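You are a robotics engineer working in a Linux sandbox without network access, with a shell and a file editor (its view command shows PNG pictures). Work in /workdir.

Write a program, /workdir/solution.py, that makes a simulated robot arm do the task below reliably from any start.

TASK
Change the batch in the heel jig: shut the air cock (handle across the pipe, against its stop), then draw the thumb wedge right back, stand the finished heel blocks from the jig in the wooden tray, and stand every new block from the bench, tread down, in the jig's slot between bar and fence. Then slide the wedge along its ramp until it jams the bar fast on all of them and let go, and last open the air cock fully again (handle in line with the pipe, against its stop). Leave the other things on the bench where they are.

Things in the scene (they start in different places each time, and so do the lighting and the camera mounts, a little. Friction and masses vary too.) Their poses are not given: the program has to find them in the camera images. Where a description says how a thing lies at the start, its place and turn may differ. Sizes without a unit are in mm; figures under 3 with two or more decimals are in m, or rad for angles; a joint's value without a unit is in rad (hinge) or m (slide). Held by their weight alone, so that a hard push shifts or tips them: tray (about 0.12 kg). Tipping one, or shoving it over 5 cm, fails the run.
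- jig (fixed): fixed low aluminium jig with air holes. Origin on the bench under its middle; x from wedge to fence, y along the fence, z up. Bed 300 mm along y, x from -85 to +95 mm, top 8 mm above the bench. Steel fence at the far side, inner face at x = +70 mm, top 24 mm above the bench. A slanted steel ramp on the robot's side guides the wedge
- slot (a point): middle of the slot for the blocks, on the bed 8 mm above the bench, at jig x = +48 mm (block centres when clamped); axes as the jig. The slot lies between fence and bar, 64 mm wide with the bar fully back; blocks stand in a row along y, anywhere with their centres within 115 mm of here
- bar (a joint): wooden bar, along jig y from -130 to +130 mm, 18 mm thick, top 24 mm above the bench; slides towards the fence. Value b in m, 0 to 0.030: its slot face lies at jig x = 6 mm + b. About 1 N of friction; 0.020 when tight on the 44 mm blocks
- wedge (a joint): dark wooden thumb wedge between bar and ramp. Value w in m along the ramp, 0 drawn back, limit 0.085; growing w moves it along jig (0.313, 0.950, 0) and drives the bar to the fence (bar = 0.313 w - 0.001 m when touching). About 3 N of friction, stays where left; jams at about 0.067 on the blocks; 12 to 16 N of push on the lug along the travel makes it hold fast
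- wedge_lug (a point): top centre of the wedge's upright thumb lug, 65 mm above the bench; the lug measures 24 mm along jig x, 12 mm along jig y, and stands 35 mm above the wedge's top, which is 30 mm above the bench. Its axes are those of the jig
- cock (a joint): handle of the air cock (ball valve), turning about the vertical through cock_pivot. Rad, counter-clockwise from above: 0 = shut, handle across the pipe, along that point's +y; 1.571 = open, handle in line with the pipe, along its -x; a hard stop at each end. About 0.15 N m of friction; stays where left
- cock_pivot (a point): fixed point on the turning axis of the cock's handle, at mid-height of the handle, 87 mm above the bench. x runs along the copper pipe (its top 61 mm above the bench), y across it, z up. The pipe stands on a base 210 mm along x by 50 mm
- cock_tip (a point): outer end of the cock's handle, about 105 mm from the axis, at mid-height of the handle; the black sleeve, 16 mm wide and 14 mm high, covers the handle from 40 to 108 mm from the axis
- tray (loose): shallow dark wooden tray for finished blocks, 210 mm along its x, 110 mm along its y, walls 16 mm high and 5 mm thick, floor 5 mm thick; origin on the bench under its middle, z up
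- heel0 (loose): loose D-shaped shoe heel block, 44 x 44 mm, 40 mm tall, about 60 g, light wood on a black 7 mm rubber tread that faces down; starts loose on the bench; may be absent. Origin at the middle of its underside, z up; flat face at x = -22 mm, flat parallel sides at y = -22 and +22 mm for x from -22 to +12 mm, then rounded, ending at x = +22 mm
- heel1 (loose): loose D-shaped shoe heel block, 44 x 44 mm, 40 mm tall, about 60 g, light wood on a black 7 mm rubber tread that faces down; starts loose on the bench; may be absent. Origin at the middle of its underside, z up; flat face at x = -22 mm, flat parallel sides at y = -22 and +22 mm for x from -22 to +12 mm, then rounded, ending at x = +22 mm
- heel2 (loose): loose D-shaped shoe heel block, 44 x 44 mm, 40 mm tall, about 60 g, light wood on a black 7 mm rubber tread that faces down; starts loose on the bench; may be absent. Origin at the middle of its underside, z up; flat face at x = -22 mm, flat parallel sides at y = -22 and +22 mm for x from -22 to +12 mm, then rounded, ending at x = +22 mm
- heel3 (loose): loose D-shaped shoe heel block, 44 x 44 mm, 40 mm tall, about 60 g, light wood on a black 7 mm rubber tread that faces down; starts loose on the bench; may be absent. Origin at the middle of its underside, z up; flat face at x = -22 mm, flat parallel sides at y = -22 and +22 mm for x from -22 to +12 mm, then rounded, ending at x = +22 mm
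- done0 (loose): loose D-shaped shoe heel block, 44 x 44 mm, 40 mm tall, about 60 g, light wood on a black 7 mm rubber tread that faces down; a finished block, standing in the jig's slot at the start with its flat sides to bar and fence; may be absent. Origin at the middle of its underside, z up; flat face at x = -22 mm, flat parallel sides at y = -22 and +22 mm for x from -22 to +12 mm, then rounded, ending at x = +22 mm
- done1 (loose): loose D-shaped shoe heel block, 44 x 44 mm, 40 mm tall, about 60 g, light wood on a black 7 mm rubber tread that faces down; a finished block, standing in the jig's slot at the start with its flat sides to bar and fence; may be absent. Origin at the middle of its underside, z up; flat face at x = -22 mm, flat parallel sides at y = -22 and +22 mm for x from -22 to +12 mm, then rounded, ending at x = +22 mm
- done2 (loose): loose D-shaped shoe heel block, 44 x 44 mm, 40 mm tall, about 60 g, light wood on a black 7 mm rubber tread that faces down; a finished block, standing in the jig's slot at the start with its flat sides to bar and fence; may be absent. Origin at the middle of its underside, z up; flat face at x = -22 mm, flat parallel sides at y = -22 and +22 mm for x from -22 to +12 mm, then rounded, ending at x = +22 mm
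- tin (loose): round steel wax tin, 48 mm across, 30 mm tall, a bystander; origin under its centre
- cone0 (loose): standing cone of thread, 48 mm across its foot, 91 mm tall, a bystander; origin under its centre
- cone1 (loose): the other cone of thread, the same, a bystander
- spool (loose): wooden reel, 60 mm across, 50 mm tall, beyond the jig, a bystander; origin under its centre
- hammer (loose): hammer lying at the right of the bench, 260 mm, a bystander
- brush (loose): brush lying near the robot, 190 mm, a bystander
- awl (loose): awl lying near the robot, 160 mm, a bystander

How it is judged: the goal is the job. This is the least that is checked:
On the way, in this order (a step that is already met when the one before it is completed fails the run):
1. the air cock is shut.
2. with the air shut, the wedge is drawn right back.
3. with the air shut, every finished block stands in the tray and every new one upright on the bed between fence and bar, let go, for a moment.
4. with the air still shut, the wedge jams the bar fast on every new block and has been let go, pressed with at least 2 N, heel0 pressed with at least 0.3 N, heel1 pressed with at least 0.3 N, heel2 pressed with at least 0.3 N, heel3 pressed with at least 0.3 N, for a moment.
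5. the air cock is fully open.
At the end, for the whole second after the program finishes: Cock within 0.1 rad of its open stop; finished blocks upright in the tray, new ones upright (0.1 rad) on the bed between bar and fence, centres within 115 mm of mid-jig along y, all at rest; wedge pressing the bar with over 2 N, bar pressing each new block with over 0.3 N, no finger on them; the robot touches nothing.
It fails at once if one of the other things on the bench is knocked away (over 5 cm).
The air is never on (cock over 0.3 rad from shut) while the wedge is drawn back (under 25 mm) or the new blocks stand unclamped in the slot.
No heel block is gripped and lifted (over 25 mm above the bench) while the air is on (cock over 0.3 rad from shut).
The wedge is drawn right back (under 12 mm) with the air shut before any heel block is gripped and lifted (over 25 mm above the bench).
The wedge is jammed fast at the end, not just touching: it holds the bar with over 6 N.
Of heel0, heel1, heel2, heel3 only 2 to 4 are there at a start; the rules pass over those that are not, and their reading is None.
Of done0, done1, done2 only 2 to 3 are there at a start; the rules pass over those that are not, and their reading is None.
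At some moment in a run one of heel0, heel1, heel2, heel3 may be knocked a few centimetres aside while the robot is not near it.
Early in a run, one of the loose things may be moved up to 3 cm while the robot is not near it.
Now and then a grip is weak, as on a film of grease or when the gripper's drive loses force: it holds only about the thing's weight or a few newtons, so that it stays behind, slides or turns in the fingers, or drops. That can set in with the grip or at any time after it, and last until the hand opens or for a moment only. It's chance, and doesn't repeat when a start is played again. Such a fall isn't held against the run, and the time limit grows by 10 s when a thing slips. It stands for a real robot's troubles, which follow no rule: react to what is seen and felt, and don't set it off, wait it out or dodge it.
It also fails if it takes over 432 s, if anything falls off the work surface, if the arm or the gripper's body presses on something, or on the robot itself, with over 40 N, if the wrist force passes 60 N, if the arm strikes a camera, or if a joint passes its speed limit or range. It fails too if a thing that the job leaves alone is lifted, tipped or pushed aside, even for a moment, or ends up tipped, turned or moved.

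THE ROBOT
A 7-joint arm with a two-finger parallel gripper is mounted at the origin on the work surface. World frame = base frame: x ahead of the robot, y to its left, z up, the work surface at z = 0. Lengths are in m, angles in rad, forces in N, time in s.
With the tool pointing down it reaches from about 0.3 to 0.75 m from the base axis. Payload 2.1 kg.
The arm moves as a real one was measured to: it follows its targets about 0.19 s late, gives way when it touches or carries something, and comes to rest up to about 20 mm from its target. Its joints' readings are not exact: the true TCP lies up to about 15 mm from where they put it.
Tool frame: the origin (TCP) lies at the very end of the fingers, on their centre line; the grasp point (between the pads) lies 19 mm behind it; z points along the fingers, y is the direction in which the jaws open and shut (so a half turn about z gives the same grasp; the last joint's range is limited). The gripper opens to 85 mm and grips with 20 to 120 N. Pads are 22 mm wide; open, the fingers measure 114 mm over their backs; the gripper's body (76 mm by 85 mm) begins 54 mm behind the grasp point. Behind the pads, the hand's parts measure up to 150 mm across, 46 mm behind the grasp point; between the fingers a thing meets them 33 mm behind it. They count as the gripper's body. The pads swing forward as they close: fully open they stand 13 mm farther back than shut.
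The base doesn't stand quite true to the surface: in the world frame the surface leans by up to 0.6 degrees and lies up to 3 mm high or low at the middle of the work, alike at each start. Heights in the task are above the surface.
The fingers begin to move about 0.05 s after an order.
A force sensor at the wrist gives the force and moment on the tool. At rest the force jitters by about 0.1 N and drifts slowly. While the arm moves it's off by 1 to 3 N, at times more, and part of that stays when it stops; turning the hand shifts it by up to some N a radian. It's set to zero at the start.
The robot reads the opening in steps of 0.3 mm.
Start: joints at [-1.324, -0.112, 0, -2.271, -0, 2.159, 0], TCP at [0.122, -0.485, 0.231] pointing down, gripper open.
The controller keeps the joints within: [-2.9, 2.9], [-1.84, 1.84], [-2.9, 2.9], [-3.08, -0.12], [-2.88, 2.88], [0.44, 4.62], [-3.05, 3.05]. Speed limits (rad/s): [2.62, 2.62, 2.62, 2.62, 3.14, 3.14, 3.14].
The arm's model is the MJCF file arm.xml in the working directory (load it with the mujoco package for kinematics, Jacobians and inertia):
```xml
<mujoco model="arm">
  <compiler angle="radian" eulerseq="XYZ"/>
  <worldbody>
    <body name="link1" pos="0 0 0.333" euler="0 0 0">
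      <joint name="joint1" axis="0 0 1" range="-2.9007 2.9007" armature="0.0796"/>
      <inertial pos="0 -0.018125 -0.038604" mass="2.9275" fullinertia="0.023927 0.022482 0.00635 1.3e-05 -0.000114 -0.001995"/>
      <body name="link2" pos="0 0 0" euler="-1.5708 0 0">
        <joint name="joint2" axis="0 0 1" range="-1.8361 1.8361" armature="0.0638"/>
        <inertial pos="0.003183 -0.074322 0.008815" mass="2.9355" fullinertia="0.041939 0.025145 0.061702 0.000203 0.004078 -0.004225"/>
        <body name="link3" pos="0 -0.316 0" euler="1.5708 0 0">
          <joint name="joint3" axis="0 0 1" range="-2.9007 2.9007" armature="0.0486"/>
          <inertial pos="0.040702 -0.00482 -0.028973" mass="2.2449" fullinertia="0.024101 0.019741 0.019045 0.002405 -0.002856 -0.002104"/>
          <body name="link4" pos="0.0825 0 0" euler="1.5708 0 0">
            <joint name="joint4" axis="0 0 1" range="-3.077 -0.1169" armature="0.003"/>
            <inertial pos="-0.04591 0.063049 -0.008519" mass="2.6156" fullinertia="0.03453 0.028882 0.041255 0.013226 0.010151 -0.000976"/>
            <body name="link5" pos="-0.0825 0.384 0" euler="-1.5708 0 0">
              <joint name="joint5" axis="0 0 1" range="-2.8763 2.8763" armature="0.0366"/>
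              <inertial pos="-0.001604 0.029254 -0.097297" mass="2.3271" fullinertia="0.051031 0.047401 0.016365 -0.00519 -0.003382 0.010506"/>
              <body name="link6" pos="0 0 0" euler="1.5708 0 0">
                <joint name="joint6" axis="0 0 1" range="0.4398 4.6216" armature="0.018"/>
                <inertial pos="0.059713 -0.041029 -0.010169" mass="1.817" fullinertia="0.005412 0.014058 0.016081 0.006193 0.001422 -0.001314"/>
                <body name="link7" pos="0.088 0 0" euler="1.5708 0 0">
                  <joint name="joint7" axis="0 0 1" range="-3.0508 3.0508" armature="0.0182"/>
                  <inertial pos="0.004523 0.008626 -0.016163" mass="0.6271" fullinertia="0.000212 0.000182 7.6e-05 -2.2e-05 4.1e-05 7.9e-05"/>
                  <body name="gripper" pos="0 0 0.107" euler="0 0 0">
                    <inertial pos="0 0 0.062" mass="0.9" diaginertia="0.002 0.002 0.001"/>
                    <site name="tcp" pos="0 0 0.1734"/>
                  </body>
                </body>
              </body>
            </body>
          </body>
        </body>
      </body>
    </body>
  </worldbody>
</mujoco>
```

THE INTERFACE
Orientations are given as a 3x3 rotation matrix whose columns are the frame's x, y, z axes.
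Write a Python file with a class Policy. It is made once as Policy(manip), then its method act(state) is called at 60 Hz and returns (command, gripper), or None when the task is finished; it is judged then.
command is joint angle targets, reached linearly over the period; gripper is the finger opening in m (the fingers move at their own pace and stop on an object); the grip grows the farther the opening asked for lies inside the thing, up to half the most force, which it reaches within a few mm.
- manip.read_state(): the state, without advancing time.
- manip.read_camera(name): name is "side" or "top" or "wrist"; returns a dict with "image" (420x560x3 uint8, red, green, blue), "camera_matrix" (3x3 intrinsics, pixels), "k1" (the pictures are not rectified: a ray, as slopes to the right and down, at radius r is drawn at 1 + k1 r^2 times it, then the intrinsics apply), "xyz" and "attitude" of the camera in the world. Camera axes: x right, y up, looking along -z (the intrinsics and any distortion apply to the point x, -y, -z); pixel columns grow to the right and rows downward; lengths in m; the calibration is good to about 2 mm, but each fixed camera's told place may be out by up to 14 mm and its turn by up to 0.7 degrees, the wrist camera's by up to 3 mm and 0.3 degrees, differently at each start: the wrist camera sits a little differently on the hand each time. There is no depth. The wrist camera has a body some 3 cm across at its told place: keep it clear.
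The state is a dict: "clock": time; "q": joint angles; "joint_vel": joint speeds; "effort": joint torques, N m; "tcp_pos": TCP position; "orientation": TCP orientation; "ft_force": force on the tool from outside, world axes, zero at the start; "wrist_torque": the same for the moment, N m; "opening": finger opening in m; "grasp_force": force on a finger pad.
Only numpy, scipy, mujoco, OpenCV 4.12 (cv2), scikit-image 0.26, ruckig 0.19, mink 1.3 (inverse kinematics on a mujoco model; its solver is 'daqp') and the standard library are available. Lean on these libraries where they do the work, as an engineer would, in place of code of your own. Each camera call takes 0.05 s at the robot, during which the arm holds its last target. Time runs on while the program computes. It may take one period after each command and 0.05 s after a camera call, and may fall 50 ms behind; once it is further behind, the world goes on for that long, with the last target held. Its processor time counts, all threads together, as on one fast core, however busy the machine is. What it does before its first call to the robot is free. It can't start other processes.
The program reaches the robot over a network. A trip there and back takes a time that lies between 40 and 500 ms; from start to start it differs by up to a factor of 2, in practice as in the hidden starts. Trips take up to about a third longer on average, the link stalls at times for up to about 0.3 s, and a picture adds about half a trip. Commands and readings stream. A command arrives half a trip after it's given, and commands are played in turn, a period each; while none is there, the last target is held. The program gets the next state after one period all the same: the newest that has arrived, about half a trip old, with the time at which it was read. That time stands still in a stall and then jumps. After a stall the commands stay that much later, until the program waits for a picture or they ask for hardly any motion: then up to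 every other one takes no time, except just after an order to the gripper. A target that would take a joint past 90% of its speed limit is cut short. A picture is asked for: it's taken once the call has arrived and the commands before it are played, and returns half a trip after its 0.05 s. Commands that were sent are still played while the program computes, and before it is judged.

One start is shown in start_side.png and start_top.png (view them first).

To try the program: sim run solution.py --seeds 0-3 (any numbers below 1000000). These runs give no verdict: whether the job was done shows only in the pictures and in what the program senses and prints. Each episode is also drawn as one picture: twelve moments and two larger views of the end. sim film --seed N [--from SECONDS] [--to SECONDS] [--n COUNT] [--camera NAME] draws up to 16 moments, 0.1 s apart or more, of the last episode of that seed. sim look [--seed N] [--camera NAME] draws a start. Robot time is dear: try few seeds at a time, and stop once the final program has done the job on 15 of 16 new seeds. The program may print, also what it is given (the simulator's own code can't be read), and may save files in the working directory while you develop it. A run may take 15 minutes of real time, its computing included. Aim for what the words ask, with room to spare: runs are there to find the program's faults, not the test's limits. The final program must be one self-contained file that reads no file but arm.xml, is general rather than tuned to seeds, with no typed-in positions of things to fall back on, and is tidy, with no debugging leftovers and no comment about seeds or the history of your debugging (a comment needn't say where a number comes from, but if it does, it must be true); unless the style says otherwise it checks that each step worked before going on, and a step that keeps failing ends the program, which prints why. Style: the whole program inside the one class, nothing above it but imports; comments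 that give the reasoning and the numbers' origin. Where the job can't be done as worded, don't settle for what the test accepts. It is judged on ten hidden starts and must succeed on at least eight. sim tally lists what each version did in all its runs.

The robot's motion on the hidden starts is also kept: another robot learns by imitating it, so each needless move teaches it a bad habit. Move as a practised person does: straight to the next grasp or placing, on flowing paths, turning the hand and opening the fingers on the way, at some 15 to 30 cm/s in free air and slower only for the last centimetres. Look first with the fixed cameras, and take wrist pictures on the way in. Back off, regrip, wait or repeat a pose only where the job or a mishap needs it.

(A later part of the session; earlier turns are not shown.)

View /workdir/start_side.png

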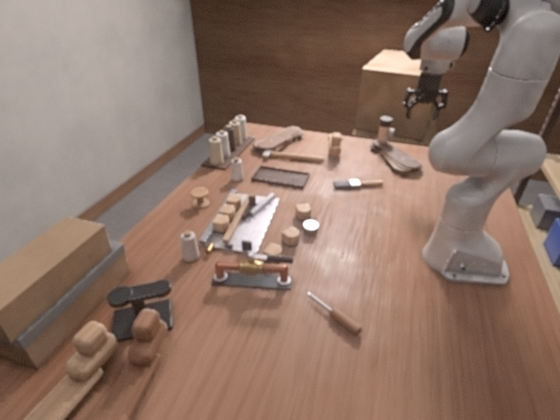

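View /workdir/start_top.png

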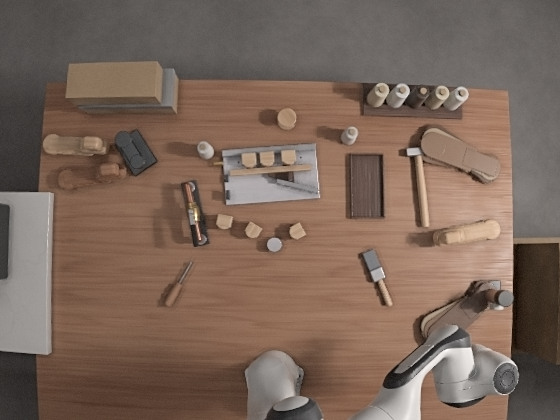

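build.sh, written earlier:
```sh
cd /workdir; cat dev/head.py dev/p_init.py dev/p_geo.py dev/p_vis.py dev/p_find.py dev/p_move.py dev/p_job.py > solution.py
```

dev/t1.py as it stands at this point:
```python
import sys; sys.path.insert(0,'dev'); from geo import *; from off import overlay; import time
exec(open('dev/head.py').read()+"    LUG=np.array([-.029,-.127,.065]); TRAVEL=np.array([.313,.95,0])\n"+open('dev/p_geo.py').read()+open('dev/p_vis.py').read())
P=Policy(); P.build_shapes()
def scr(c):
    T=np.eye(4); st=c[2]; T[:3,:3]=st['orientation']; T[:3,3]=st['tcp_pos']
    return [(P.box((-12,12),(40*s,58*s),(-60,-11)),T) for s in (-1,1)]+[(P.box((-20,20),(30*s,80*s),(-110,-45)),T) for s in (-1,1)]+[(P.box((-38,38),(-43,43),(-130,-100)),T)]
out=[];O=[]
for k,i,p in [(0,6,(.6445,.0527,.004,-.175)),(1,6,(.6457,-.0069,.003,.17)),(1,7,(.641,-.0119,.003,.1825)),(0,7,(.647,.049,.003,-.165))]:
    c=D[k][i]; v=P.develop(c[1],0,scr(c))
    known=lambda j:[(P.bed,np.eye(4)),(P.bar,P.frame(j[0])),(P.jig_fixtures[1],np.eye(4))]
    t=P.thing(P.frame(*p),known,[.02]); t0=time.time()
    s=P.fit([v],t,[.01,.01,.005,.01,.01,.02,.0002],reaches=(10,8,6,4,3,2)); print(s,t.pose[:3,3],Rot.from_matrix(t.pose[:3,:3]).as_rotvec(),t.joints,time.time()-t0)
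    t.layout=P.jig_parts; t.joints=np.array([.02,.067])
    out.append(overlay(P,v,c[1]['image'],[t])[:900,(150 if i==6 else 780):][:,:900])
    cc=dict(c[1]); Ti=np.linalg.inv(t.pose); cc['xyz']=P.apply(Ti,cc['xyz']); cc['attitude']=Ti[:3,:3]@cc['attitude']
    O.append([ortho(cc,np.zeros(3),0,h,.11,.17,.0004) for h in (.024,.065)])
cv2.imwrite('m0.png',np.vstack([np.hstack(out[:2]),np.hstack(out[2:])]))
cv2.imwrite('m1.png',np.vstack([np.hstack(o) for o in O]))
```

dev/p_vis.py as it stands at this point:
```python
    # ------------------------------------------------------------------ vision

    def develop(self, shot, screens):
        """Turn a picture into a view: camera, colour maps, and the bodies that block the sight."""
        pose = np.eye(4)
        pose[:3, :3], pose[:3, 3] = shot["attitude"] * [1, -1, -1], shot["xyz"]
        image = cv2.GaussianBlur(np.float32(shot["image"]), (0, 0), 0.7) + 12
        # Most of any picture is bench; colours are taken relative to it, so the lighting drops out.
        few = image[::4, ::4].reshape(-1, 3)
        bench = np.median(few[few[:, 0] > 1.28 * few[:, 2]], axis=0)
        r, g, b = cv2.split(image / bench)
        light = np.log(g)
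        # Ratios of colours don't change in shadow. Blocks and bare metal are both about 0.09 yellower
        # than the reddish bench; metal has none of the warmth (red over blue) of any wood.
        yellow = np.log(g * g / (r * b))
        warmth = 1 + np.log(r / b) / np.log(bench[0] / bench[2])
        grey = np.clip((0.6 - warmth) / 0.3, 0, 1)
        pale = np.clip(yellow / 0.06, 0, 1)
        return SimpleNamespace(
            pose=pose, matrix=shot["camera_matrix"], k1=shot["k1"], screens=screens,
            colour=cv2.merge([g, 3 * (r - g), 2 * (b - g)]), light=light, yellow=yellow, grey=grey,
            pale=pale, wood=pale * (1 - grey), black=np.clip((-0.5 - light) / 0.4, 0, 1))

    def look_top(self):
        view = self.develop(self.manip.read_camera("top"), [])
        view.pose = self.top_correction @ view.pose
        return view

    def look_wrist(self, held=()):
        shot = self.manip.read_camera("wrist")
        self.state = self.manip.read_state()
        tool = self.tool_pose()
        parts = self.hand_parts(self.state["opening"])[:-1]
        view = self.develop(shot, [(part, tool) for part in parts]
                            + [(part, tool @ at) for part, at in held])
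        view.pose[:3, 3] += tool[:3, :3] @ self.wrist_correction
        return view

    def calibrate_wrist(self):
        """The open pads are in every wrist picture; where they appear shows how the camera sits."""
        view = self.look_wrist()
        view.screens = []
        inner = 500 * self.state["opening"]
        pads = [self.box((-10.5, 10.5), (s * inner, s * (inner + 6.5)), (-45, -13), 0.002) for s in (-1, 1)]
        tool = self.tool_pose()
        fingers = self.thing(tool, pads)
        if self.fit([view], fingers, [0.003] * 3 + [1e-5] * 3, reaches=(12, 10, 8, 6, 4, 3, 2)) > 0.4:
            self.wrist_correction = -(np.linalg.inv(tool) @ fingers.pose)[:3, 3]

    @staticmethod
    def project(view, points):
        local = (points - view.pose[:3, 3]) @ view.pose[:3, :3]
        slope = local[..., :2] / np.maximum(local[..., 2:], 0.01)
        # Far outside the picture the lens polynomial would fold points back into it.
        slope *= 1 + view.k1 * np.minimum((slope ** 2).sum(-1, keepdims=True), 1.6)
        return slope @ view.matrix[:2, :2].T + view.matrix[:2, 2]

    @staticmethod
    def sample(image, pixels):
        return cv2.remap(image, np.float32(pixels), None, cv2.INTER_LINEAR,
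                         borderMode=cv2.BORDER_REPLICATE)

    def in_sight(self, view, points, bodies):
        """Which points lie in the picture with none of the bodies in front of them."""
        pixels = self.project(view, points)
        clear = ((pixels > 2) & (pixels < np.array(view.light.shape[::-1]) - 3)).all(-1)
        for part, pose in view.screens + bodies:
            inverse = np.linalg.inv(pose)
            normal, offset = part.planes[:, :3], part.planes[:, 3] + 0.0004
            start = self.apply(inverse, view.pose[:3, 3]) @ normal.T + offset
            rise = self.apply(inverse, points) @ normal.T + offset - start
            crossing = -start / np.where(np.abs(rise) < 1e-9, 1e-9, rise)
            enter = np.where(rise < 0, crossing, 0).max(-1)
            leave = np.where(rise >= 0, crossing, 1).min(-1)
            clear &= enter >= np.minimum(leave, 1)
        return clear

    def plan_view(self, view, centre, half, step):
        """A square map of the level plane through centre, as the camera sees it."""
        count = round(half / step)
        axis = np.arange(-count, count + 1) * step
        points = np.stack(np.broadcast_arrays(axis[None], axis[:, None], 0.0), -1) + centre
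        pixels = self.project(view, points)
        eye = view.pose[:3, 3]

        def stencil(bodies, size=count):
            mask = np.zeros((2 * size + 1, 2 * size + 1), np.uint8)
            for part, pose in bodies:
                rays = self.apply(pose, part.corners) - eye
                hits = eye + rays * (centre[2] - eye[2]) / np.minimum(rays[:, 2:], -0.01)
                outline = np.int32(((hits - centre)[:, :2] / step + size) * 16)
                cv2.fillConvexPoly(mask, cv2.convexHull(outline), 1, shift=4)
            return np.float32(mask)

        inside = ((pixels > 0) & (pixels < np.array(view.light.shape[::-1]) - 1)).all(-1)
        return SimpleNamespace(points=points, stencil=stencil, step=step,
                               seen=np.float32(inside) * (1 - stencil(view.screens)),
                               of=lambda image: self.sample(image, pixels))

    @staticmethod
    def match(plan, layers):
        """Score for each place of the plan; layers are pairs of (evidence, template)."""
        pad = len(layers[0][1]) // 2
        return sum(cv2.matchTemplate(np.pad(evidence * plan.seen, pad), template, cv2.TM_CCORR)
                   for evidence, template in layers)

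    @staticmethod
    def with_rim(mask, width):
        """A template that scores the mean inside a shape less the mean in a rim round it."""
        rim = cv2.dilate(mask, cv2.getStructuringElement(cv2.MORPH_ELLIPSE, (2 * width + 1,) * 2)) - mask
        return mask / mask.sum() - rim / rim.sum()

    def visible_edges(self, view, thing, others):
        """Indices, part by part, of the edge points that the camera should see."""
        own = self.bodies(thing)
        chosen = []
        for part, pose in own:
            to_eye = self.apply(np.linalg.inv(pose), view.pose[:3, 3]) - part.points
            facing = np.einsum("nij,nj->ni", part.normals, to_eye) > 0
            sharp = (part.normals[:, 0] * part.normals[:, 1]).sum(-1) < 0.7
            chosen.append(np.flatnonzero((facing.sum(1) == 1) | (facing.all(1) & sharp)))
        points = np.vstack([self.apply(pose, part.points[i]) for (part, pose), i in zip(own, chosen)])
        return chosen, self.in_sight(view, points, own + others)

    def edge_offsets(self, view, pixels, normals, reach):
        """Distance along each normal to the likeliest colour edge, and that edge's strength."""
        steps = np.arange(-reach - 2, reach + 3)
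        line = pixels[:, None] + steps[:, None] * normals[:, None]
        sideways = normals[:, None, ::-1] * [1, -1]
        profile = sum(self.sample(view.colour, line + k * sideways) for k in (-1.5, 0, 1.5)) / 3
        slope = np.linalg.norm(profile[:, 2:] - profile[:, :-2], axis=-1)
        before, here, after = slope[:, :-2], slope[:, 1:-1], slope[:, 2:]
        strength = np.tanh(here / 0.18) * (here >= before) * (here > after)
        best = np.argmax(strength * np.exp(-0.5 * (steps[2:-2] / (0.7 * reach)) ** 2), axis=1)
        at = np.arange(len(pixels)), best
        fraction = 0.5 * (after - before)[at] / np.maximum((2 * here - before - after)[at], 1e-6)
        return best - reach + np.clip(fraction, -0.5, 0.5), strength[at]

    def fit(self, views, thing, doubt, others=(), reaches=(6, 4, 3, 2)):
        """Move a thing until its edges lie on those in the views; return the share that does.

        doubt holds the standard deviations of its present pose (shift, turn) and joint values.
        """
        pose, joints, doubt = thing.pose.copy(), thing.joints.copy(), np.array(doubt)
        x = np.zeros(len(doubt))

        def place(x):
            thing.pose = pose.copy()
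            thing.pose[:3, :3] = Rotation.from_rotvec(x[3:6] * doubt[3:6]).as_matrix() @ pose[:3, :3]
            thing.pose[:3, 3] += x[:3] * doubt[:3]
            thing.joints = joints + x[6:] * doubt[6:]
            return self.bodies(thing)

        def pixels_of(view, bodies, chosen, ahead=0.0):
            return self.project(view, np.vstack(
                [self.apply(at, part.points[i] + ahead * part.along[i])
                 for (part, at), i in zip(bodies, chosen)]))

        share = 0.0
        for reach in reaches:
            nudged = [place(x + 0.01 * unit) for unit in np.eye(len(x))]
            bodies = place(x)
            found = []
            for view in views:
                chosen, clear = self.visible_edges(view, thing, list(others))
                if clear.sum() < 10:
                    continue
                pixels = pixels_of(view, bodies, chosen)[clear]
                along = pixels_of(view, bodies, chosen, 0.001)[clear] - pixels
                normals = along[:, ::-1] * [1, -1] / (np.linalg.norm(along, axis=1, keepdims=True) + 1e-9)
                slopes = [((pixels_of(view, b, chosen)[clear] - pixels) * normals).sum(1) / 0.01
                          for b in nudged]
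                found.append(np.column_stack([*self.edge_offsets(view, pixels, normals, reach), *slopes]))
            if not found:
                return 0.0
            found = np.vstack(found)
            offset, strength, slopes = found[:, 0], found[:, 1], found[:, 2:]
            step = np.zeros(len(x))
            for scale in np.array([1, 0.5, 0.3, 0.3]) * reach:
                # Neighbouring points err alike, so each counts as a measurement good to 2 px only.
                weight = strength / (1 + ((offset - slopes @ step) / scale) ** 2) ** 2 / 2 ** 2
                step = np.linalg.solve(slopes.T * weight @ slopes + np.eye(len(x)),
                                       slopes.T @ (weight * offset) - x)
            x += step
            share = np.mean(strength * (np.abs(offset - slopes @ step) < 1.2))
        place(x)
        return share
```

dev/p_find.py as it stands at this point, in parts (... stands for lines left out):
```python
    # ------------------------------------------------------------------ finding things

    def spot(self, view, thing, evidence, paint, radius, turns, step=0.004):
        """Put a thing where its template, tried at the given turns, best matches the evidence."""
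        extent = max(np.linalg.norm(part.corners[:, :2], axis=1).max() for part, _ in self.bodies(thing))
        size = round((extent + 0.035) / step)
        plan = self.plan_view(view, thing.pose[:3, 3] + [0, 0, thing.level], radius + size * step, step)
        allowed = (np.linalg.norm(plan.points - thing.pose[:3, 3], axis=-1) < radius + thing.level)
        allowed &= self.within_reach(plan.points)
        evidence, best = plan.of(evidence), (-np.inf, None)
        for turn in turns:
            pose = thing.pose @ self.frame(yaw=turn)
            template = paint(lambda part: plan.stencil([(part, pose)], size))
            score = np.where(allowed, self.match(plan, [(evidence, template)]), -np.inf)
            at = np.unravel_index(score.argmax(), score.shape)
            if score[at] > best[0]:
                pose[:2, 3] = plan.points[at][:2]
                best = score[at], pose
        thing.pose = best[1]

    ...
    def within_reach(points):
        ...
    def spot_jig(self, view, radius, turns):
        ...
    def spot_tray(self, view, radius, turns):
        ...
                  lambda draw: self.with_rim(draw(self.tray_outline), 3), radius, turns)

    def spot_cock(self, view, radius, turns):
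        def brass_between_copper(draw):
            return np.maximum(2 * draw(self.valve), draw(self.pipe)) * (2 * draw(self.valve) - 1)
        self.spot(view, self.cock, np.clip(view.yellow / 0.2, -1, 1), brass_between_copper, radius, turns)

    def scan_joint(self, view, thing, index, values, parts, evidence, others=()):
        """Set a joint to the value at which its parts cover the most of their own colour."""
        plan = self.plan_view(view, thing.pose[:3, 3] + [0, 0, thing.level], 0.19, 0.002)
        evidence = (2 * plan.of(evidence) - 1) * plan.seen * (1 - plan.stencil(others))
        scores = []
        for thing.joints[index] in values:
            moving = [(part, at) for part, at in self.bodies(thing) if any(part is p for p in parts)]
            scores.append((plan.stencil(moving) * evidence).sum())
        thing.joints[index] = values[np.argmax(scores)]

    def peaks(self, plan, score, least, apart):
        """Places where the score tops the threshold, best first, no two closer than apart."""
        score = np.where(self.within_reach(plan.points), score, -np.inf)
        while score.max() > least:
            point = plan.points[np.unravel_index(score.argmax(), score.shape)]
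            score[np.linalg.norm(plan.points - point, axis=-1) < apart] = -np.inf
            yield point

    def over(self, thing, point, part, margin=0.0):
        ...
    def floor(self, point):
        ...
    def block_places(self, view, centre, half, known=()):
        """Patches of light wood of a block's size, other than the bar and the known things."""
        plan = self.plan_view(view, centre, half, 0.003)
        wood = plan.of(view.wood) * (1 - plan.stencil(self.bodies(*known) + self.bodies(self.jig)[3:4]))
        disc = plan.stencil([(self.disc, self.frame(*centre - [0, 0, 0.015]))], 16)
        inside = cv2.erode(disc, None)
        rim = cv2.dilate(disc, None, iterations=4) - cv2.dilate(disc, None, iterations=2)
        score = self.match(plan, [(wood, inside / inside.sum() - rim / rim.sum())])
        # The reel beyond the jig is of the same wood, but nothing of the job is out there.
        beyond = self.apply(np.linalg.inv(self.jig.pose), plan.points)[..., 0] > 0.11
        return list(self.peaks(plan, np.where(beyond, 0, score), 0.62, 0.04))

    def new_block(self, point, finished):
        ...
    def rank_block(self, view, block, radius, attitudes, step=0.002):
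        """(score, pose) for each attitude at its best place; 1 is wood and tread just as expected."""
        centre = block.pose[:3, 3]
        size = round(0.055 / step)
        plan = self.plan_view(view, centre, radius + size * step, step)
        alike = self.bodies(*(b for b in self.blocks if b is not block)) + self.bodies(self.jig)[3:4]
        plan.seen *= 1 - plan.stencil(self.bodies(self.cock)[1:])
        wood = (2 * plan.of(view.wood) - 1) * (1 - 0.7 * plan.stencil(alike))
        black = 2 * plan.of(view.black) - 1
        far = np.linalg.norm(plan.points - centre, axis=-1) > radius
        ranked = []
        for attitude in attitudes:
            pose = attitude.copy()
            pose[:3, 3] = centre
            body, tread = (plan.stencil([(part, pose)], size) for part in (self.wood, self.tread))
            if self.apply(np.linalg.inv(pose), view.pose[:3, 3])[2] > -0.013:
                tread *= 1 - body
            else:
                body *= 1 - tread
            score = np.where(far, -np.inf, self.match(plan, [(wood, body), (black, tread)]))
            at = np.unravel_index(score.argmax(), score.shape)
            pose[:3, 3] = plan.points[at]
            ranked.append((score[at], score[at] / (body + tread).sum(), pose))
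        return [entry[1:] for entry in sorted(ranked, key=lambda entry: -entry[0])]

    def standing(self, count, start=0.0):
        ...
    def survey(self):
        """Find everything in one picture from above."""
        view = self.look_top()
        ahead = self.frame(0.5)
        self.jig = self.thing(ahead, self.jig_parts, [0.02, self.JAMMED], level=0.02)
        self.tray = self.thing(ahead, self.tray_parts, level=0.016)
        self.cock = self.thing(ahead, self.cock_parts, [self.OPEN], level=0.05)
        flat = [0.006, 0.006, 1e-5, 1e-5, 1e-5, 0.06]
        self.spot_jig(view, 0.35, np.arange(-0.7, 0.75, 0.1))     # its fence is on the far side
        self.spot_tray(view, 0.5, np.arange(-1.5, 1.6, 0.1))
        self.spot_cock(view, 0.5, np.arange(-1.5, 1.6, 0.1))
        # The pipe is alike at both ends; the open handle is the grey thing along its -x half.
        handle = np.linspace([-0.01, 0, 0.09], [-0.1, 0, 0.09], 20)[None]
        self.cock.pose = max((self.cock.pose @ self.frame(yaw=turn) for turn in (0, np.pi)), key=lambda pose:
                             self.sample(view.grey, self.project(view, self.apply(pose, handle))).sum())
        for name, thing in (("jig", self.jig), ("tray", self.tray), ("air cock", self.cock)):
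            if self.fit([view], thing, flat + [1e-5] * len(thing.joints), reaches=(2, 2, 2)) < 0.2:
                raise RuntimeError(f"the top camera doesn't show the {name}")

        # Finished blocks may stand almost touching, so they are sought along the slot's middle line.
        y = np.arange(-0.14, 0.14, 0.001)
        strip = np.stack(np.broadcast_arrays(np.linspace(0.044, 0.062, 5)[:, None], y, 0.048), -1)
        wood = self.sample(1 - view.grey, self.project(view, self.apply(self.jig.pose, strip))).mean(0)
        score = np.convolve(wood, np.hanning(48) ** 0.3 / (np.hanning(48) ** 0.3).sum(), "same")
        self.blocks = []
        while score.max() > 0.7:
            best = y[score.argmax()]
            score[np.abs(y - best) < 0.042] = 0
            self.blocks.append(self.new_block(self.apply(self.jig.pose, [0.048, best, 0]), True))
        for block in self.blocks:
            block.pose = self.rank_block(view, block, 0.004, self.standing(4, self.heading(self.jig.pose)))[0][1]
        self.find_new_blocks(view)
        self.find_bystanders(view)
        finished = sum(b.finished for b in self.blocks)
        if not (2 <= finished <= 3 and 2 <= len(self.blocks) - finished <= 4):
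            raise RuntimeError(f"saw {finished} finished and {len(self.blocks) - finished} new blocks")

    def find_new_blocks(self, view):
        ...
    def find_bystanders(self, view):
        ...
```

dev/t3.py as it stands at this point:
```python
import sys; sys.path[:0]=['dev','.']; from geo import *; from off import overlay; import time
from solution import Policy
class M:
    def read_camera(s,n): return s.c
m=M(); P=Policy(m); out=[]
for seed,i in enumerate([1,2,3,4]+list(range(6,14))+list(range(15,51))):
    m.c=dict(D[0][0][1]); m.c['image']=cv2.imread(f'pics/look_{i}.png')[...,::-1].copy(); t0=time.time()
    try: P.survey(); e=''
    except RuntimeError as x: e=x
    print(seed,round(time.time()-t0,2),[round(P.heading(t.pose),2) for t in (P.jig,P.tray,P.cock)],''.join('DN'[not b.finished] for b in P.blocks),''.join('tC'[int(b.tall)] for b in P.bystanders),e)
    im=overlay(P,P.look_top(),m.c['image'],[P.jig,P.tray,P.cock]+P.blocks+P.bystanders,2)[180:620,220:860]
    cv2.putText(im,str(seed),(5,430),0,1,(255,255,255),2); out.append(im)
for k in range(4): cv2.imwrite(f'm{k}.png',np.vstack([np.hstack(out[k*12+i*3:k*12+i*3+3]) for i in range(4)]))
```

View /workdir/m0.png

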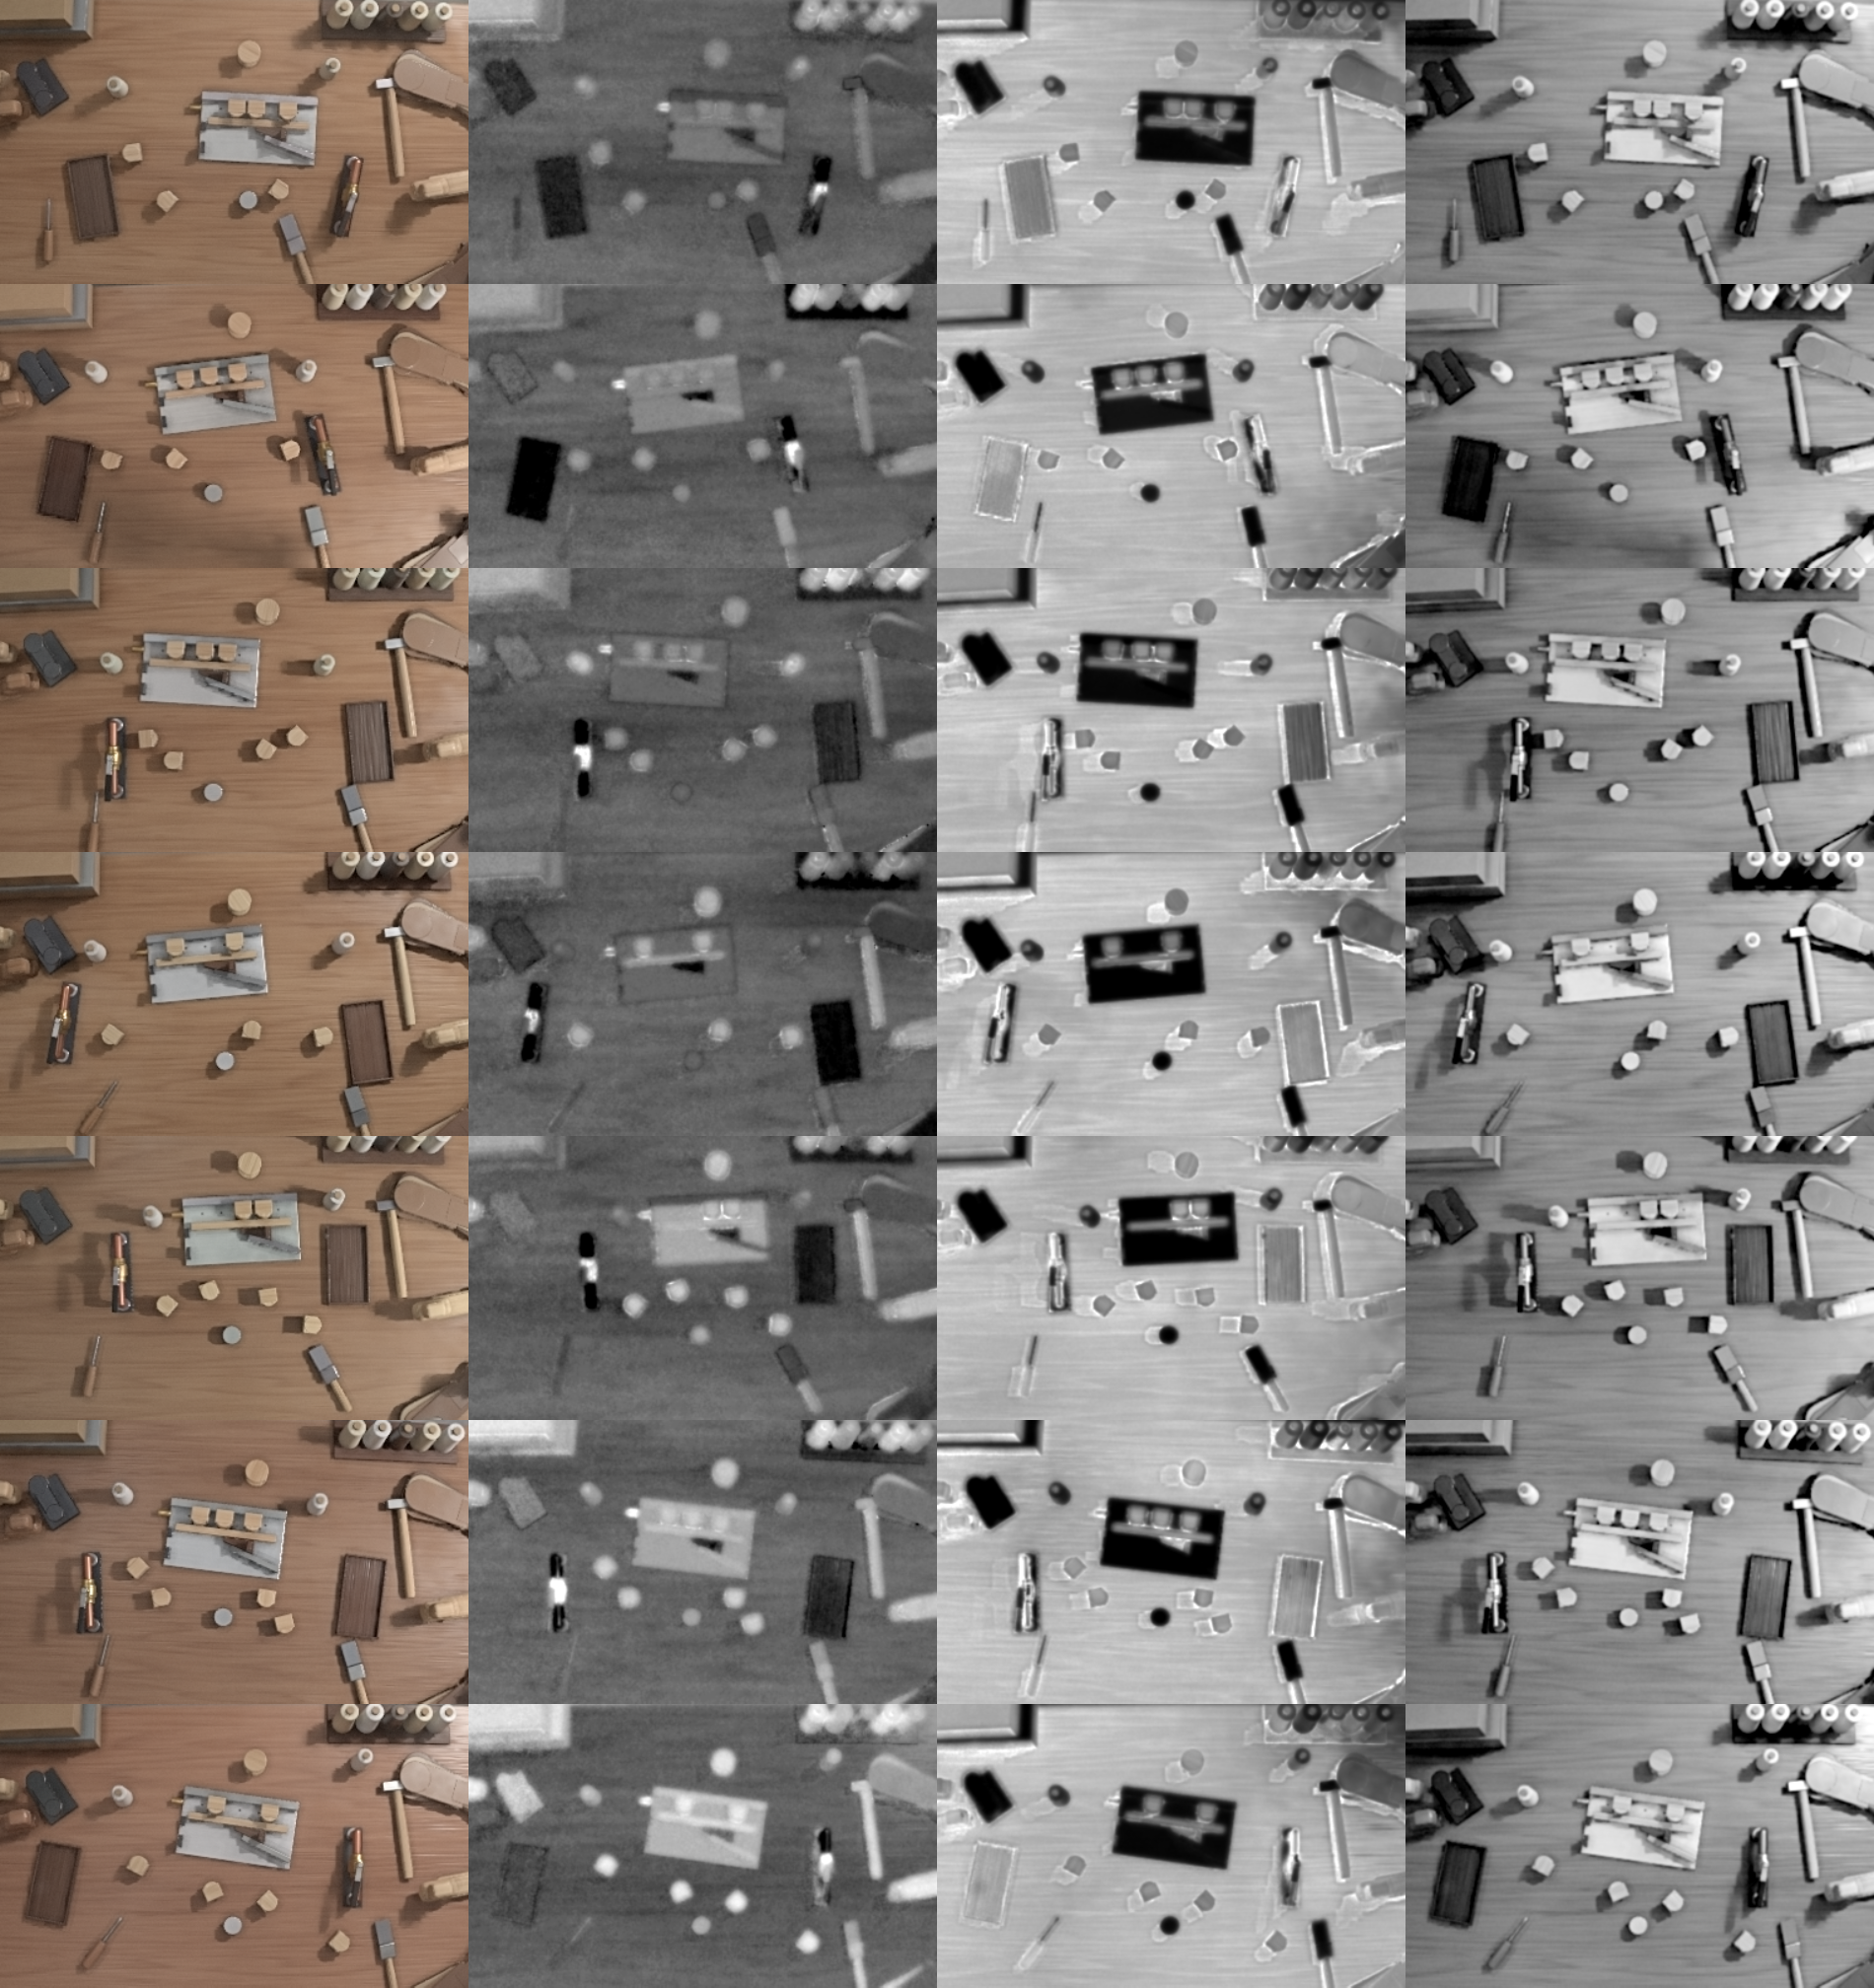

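```bash
cd /workdir; python - <<'EOF'
s=open('dev/p_vis.py').read()
a=s.index("        # Ratios of colours don't"); b=s.index("    def look_top")
s=s[:a]+'''        # Ratios of colours don't change in shadow. The blocks are yellower than the reddish bench;
        # metal has none of the warmth (red over blue) of any wood.
        warmth = 1 + np.log(r / b) / np.log(bench[0] / bench[2])
        return SimpleNamespace(
            pose=pose, matrix=shot["camera_matrix"], k1=shot["k1"], screens=screens,
            colour=cv2.merge([g, 2 * (r - g), 1.5 * (b - g)]), light=light, yellow=np.log(g * g / (r * b)),
            grey=np.clip((0.6 - warmth) / 0.3, 0, 1), black=np.clip((-0.5 - light) / 0.4, 0, 1))

    def light_wood(self, view, plan):
        return np.clip(plan.of(view.yellow) / self.block_yellow, 0, 1) * (1 - plan.of(view.grey))

'''+s[b:]
open('dev/p_vis.py','w').write(s)
s=open('dev/p_find.py').read()
a=s.index("    def spot(self"); b=s.index("    def scan_joint")
s=s[:a]+'''    def spot(self, view, thing, evidence, paint, radius, turns, ignore=(), step=0.004):
        """Put a thing where its templates, tried at the given turns, best match the evidence maps."""
        extent = max(np.linalg.norm(part.corners[:, :2], axis=1).max() for part, _ in self.bodies(thing))
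        size = round((extent + 0.035) / step)
        centre = thing.pose[:3, 3] + [0, 0, thing.level]
        plan = self.plan_view(view, centre, radius + size * step, step)
        plan.seen *= 1 - cv2.dilate(plan.stencil(ignore), None, iterations=2)
        allowed = (np.linalg.norm(plan.points - centre, axis=-1) < radius) & self.within_reach(plan.points)
        evidence, best = [plan.of(image) for image in evidence], (-np.inf, thing.pose)
        for turn in turns:
            pose = thing.pose @ self.frame(yaw=turn)
            templates = paint(lambda part, at=np.eye(4): plan.stencil([(part, pose @ at)], size))
            score = np.where(allowed, self.match(plan, list(zip(evidence, templates))), -np.inf)
            at = np.unravel_index(score.argmax(), score.shape)
            if score[at] > best[0]:
                pose[:2, 3] = plan.points[at][:2]
                best = score[at], pose
        thing.pose = best[1]

    @staticmethod
    def within_reach(points):
        """The arm's ring of reach, ahead of the base, with a little to spare."""
        radius = np.linalg.norm(points[..., :2], axis=-1)
        return (radius > 0.24) & (radius < 0.8) & (points[..., 0] > 0.2)

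    def spot_jig(self, view, radius, turns):
        self.spot(view, self.jig, [2 * view.grey - 1],
                  lambda draw: [self.with_rim(draw(self.bed), 4)], radius, turns)

    def spot_tray(self, view, radius, turns):
        dark_wood = np.clip(-view.light, 0, 0.6) + np.clip(-5 * view.yellow, -0.3, 0.3)
        self.spot(view, self.tray, [dark_wood], lambda draw: [self.with_rim(draw(self.tray_outline), 3)],
                  radius, turns, self.bodies(self.cock, self.jig))

    def spot_cock(self, view, radius, turns, step=0.004):
        # Lightness and yellowness, against the bench, of base, copper, brass, sleeve, lever and hub.
        tones = [(-1, 0), (0.3, -1.5), (0.5, 1.5), (-1, 0), (1, 0), (1, 0)]

        def paint(draw):
            canvas = 0
            for (part, at), tone in zip(self.cock_parts(self.cock.joints), tones):
                mask = draw(part, at)
                canvas = canvas * (1 - mask) + np.float32(tone)[:, None, None] * mask
            return canvas
        evidence = [np.clip(view.light / 0.5, -1, 1), np.clip(view.yellow / 0.12, -1, 1)]
        self.spot(view, self.cock, evidence, paint, radius, turns, step=step)

'''+s[b:]
s=s.replace("wood = plan.of(view.wood) * (1 -","wood = self.light_wood(view, plan) * (1 -").replace("2 * plan.of(view.wood) - 1","2 * self.light_wood(view, plan) - 1")
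a=s.index("        self.spot_tray(view, 0.5"); b=s.index("        for name, thing in ((")
s=s[:a]+'''        # The cock is tall, so its look depends on its place: find that first, then its exact turn.
        self.spot_cock(view, 0.5, np.arange(-1.5, 1.6, 0.25))
        turns = np.arange(-0.4, 0.45, 0.05)
        self.spot_cock(view, 0.04, np.r_[turns, turns + np.pi], step=0.003)
        self.spot_tray(view, 0.5, np.arange(-1.5, 1.6, 0.1))
'''+s[b:]
s=s.replace('''        for block in self.blocks:
            block.pose = self.rank''','''        if not self.blocks:
            raise RuntimeError("the top camera shows no finished block in the jig")
        # Tints differ from start to start; the finished blocks show today's colour of a block.
        tops = np.array([b.pose[:3, 3] + [x, y, 0.02] for b in self.blocks
                         for x, y in product((-0.007, 0, 0.007), repeat=2)])
        self.block_yellow = max(0.03, np.median(self.sample(view.yellow, self.project(view, tops[None]))))
        for block in self.blocks:
            block.pose = self.rank''')
a=s.index("        disc = plan.stencil([(self.disc, self.frame(*centre"); b=s.index("        # The reel beyond")
s=s[:a]+'''        # A block fills a disc 36 mm across and is gone 33 mm from its centre; a tool's handle is
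        # too thin for the first, and goes on too far for the second.
        radius = np.hypot(*np.mgrid[-14:15, -14:15]) * plan.step
        inside, rim = np.float32(radius < 0.0185), np.float32((radius > 0.033) & (radius < 0.042))
        score = self.match(plan, [(wood, inside / inside.sum() - 1.5 * rim / rim.sum())])
'''+s[b:]
s=s.replace("0.62, 0.04))","self.LEAST, 0.04))").replace("            yield point\n","            self.sc.append(round(float(best),2))\n            yield point\n").replace("            point = plan.points[np.unravel_index(score.argmax(), score.shape)]\n","            best=score.max()\n            point = plan.points[np.unravel_index(score.argmax(), score.shape)]\n")
open('dev/p_find.py','w').write(s)
s=open('dev/t3.py').read()
s=s.replace("    try: P.survey()","    P.sc=[]; P.LEAST=.25\n    try: P.survey()").replace("[round(P.heading(t.pose),2) for","[round(float(P.heading(t.pose)),2) for").replace(",e)\n",",e,round(P.block_yellow,3),P.sc)\n")
open('dev/t3.py','w').write(s)
EOF
sh dev/build.sh; python dev/t3.py
```

```text
0 0.38 [-0.19, -0.32, 0.18] DDNNNN tCCtt  0.057 [0.88, 0.86, 0.86, 0.86, 0.74, 0.7, 0.7, 0.49, 0.47, 0.42, 0.33, 0.32, 0.31, 0.78, 0.69, 0.67, 0.62, 0.61]
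1 0.37 [0.17, 0.02, -0.09] DDDNNNN tCCtt  0.125 [0.9, 0.89, 0.87, 0.87, 0.87, 0.75, 0.58, 0.54, 0.43, 0.4, 0.38, 0.29, 0.75, 0.61, 0.6, 0.59, 0.58]
2 0.35 [-0.19, -0.2, -0.34] DDNNNN tCtt  0.063 [0.89, 0.87, 0.87, 0.85, 0.84, 0.83, 0.7, 0.48, 0.43, 0.43, 0.41, 0.36, 0.74, 0.62, 0.58, 0.57]
3 0.36 [0.01, -0.03, -0.07] DDDNNNN tCttC  0.08 [0.92, 0.91, 0.86, 0.84, 0.83, 0.81, 0.76, 0.68, 0.52, 0.47, 0.43, 0.39, 0.36, 0.78, 0.66, 0.6, 0.6, 0.58]
4 0.33 [-0.18, 0.05, -0.22] DDNNNN tCttC  0.075 [0.9, 0.88, 0.87, 0.85, 0.84, 0.83, 0.7, 0.68, 0.52, 0.52, 0.43, 0.37, 0.36, 0.3, 0.75, 0.66, 0.61, 0.6, 0.57]
5 0.34 [-0.09, -0.12, -0.39] DDDNNNN tCttC  0.084 [0.92, 0.9, 0.89, 0.88, 0.83, 0.81, 0.77, 0.52, 0.41, 0.3, 0.27, 0.79, 0.61, 0.6, 0.59, 0.48]
6 0.33 [-0.07, 0.17, -0.23] DDDNNNN ttt  0.032 [0.97, 0.94, 0.93, 0.88, 0.81, 0.78, 0.66, 0.64, 0.48, 0.44, 0.4, 0.4, 0.37, 0.33, 0.78, 0.59, 0.59]
7 0.35 [-0.13, -0.23, 0.02] DDDNNNN tCCtt  0.085 [0.92, 0.91, 0.91, 0.91, 0.83, 0.78, 0.78, 0.76, 0.65, 0.45, 0.41, 0.4, 0.39, 0.34, 0.8, 0.63, 0.62, 0.61, 0.6]
8 0.34 [0.07, -0.17, 0.14] DDDNNNN tttC  0.061 [0.95, 0.95, 0.94, 0.94, 0.89, 0.78, 0.72, 0.53, 0.49, 0.44, 0.41, 0.41, 0.34, 0.33, 0.27, 0.25, 0.79, 0.61, 0.6, 0.5]
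9 0.34 [0.1, -0.19, 0.22] DDDNNNN tCttC  0.04 [0.96, 0.94, 0.93, 0.89, 0.83, 0.78, 0.78, 0.76, 0.44, 0.39, 0.39, 0.35, 0.26, 0.7, 0.63, 0.6, 0.59, 0.56]
10 0.33 [-0.17, -0.12, 0.27] DDNNNN tttC  0.076 [0.98, 0.97, 0.96, 0.95, 0.94, 0.91, 0.89, 0.67, 0.54, 0.49, 0.46, 0.45, 0.45, 0.43, 0.38, 0.27, 0.74, 0.59, 0.59, 0.52]
11 0.35 [-0.18, -0.01, -0.6] DDNNNN tCttC  0.046 [0.94, 0.92, 0.91, 0.87, 0.76, 0.74, 0.47, 0.41, 0.4, 0.29, 0.75, 0.64, 0.6, 0.58, 0.52]
12 0.35 [-0.14, -0.0, -0.04] DDDNNNN tCttt  0.073 [0.94, 0.89, 0.87, 0.85, 0.79, 0.74, 0.71, 0.69, 0.55, 0.42, 0.38, 0.32, 0.79, 0.65, 0.6, 0.59, 0.46]
13 0.34 [-0.08, 0.0, 0.06] DDNNNN tttCC  0.088 [0.93, 0.92, 0.87, 0.81, 0.77, 0.74, 0.65, 0.55, 0.42, 0.41, 0.4, 0.35, 0.33, 0.78, 0.6, 0.6, 0.53, 0.48]
14 0.34 [0.09, -0.23, -0.02] DDNNNN tCCt  0.071 [0.97, 0.97, 0.96, 0.92, 0.83, 0.77, 0.72, 0.7, 0.5, 0.46, 0.41, 0.36, 0.81, 0.64, 0.63, 0.54]
15 0.35 [-0.18, 0.14, 0.03] DDDNNNN tCtt  0.081 [0.93, 0.92, 0.91, 0.9, 0.9, 0.9, 0.89, 0.69, 0.59, 0.51, 0.43, 0.42, 0.4, 0.34, 0.31, 0.74, 0.63, 0.61, 0.57]
16 0.33 [-0.03, 0.11, 0.43] DDNNNN ttC  0.097 [0.96, 0.94, 0.93, 0.92, 0.92, 0.92, 0.75, 0.67, 0.52, 0.47, 0.42, 0.27, 0.75, 0.59, 0.56]
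17 0.33 [-0.08, 0.02, -0.1] DDNNNN tCtt  0.068 [0.92, 0.91, 0.9, 0.89, 0.89, 0.88, 0.83, 0.66, 0.42, 0.35, 0.33, 0.32, 0.78, 0.63, 0.6, 0.55]
18 0.35 [-0.2, 0.09, -0.16] DDNNNN tCttC  0.091 [0.92, 0.92, 0.91, 0.91, 0.9, 0.89, 0.75, 0.61, 0.51, 0.48, 0.42, 0.4, 0.38, 0.77, 0.64, 0.6, 0.6, 0.54]
19 0.36 [-0.18, -0.02, -0.08] DDDNNNN tCttC  0.056 [0.94, 0.9, 0.9, 0.82, 0.76, 0.75, 0.63, 0.52, 0.51, 0.47, 0.41, 0.35, 0.32, 0.76, 0.61, 0.6, 0.59, 0.56]
20 0.35 [-0.01, -0.04, -2.04] DDNNNN tCtt  0.11 [0.95, 0.94, 0.91, 0.74, 0.71, 0.62, 0.56, 0.46, 0.38, 0.37, 0.36, 0.35, 0.32, 0.31, 0.3, 0.76, 0.67, 0.62, 0.56]
21 0.21 [-0.13, 0.31, 0.05] DDNNNN tCtt the top camera doesn't show the tray 0.11 []
22 0.38 [0.05, 0.63, -0.03] DDDNNNN tCtt  0.109 [0.92, 0.92, 0.92, 0.89, 0.77, 0.71, 0.69, 0.69, 0.48, 0.45, 0.42, 0.35, 0.83, 0.68, 0.59, 0.59]
23 0.34 [-0.19, -0.11, -0.03] DDDNNNN tttC  0.102 [0.91, 0.9, 0.89, 0.89, 0.87, 0.79, 0.75, 0.65, 0.59, 0.49, 0.45, 0.41, 0.39, 0.39, 0.78, 0.62, 0.58, 0.57]
24 0.3 [-0.04, -0.09, -0.31] DDDNNNN tCtC  0.082 [0.94, 0.89, 0.88, 0.87, 0.85, 0.79, 0.56, 0.5, 0.43, 0.42, 0.78, 0.6, 0.59, 0.49]
25 0.31 [-0.02, 0.22, 0.4] DDDNNNN tttC  0.042 [0.97, 0.95, 0.94, 0.92, 0.9, 0.88, 0.87, 0.82, 0.79, 0.62, 0.49, 0.48, 0.41, 0.4, 0.36, 0.33, 0.73, 0.59, 0.58, 0.53]
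26 0.18 [0.02, -0.21, -2.67] DDDNNNN tttC the top camera doesn't show the air cock 0.042 []
27 0.32 [-0.1, -0.2, -0.3] DDDNNNN tCttC  0.111 [0.91, 0.91, 0.88, 0.88, 0.84, 0.83, 0.8, 0.7, 0.51, 0.43, 0.39, 0.38, 0.37, 0.76, 0.64, 0.6, 0.59, 0.58]
28 0.32 [0.13, -0.31, -1.74] DDDNNNN tCtCt  0.086 [0.93, 0.92, 0.9, 0.88, 0.87, 0.86, 0.76, 0.72, 0.52, 0.47, 0.35, 0.31, 0.29, 0.8, 0.63, 0.59, 0.58, 0.58]
29 0.32 [-0.08, 0.1, -0.02] DDDNNNN ttCt  0.036 [0.97, 0.97, 0.94, 0.94, 0.87, 0.83, 0.82, 0.72, 0.65, 0.52, 0.44, 0.43, 0.42, 0.41, 0.4, 0.39, 0.77, 0.63, 0.6, 0.6]
30 0.31 [0.05, 0.09, -0.12] DDNNNN tCCtt  0.087 [0.97, 0.97, 0.94, 0.87, 0.85, 0.78, 0.68, 0.65, 0.48, 0.47, 0.74, 0.67, 0.66, 0.6, 0.59]
31 0.32 [-0.03, 0.21, 0.0] DDNNNN tCCtt  0.124 [0.9, 0.9, 0.84, 0.84, 0.82, 0.57, 0.52, 0.49, 0.47, 0.45, 0.41, 0.4, 0.77, 0.64, 0.62, 0.59, 0.58]
32 0.32 [-0.06, 0.04, 0.02] DDDNNNN tCttC  0.098 [0.88, 0.88, 0.88, 0.87, 0.82, 0.74, 0.74, 0.72, 0.6, 0.47, 0.46, 0.44, 0.44, 0.38, 0.36, 0.8, 0.62, 0.6, 0.59, 0.58]
33 0.3 [-0.12, -0.27, 0.16] DDNNNN tCtt  0.082 [0.94, 0.85, 0.85, 0.81, 0.81, 0.8, 0.77, 0.76, 0.48, 0.46, 0.42, 0.37, 0.37, 0.8, 0.63, 0.6, 0.6]
34 0.3 [0.02, 0.07, 0.34] DDDNNNN tttC  0.087 [0.94, 0.93, 0.93, 0.93, 0.93, 0.74, 0.52, 0.48, 0.44, 0.39, 0.38, 0.35, 0.26, 0.75, 0.59, 0.57, 0.51]
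35 0.3 [0.16, -0.16, 0.2] DDDNNNN tttC  0.075 [0.92, 0.91, 0.9, 0.87, 0.83, 0.8, 0.54, 0.5, 0.42, 0.41, 0.33, 0.3, 0.29, 0.77, 0.62, 0.58, 0.53]
36 0.29 [-0.07, -0.1, 0.2] DDNNNN ttt  0.085 [0.92, 0.91, 0.9, 0.89, 0.88, 0.85, 0.77, 0.6, 0.57, 0.44, 0.43, 0.39, 0.38, 0.34, 0.33, 0.8, 0.63, 0.61]
37 0.31 [0.08, 0.1, -0.16] DDNNNN tCttC  0.063 [0.86, 0.86, 0.84, 0.81, 0.74, 0.73, 0.56, 0.51, 0.44, 0.4, 0.32, 0.29, 0.81, 0.63, 0.59, 0.59, 0.56]
38 0.18 [0.02, -0.24, -1.55] DDNNNN tCttC the top camera doesn't show the air cock 0.063 []
39 0.32 [-0.07, 0.05, -0.4] DDDNNNN tttC  0.078 [0.94, 0.88, 0.88, 0.88, 0.87, 0.68, 0.63, 0.5, 0.4, 0.4, 0.4, 0.35, 0.34, 0.32, 0.3, 0.75, 0.62, 0.58, 0.55]
40 0.31 [-0.17, -0.19, -0.05] DDNNNN ttCt  0.114 [0.94, 0.92, 0.91, 0.91, 0.91, 0.91, 0.65, 0.61, 0.52, 0.43, 0.41, 0.38, 0.37, 0.32, 0.76, 0.59, 0.59, 0.57]
41 0.31 [0.1, 0.17, 0.0] DDNNNN tttC  0.112 [0.93, 0.92, 0.82, 0.73, 0.6, 0.57, 0.53, 0.49, 0.43, 0.4, 0.39, 0.3, 0.25, 0.25, 0.79, 0.61, 0.6, 0.6]
42 0.3 [-0.2, 0.12, -0.1] DDDNNNN tCCtt  0.101 [0.94, 0.92, 0.91, 0.77, 0.75, 0.68, 0.58, 0.52, 0.44, 0.41, 0.39, 0.34, 0.34, 0.29, 0.74, 0.65, 0.6, 0.59, 0.57]
43 0.3 [0.09, 0.19, -0.38] DDNNNN tCtt  0.082 [0.94, 0.9, 0.89, 0.83, 0.83, 0.69, 0.55, 0.5, 0.44, 0.38, 0.36, 0.32, 0.8, 0.62, 0.61, 0.59]
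44 0.32 [0.2, -0.02, 0.12] DDDNNNN tCtCt  0.062 [0.96, 0.95, 0.95, 0.93, 0.92, 0.9, 0.84, 0.7, 0.48, 0.39, 0.37, 0.37, 0.32, 0.31, 0.26, 0.78, 0.64, 0.62, 0.61, 0.6]
45 0.3 [0.1, 0.16, 0.16] DDNNNN tCttC  0.132 [0.91, 0.9, 0.89, 0.88, 0.61, 0.5, 0.48, 0.47, 0.45, 0.38, 0.38, 0.77, 0.59, 0.58, 0.57, 0.49]
46 0.31 [0.03, 0.05, 0.03] DDNNNN tCtt  0.072 [0.96, 0.95, 0.94, 0.92, 0.8, 0.69, 0.69, 0.67, 0.46, 0.4, 0.38, 0.35, 0.34, 0.32, 0.78, 0.64, 0.6, 0.6]
47 0.3 [-0.13, 0.1, 0.19] DDDNNNN ttt  0.101 [0.94, 0.93, 0.91, 0.84, 0.78, 0.73, 0.63, 0.54, 0.49, 0.48, 0.42, 0.36, 0.28, 0.76, 0.61, 0.6]
```

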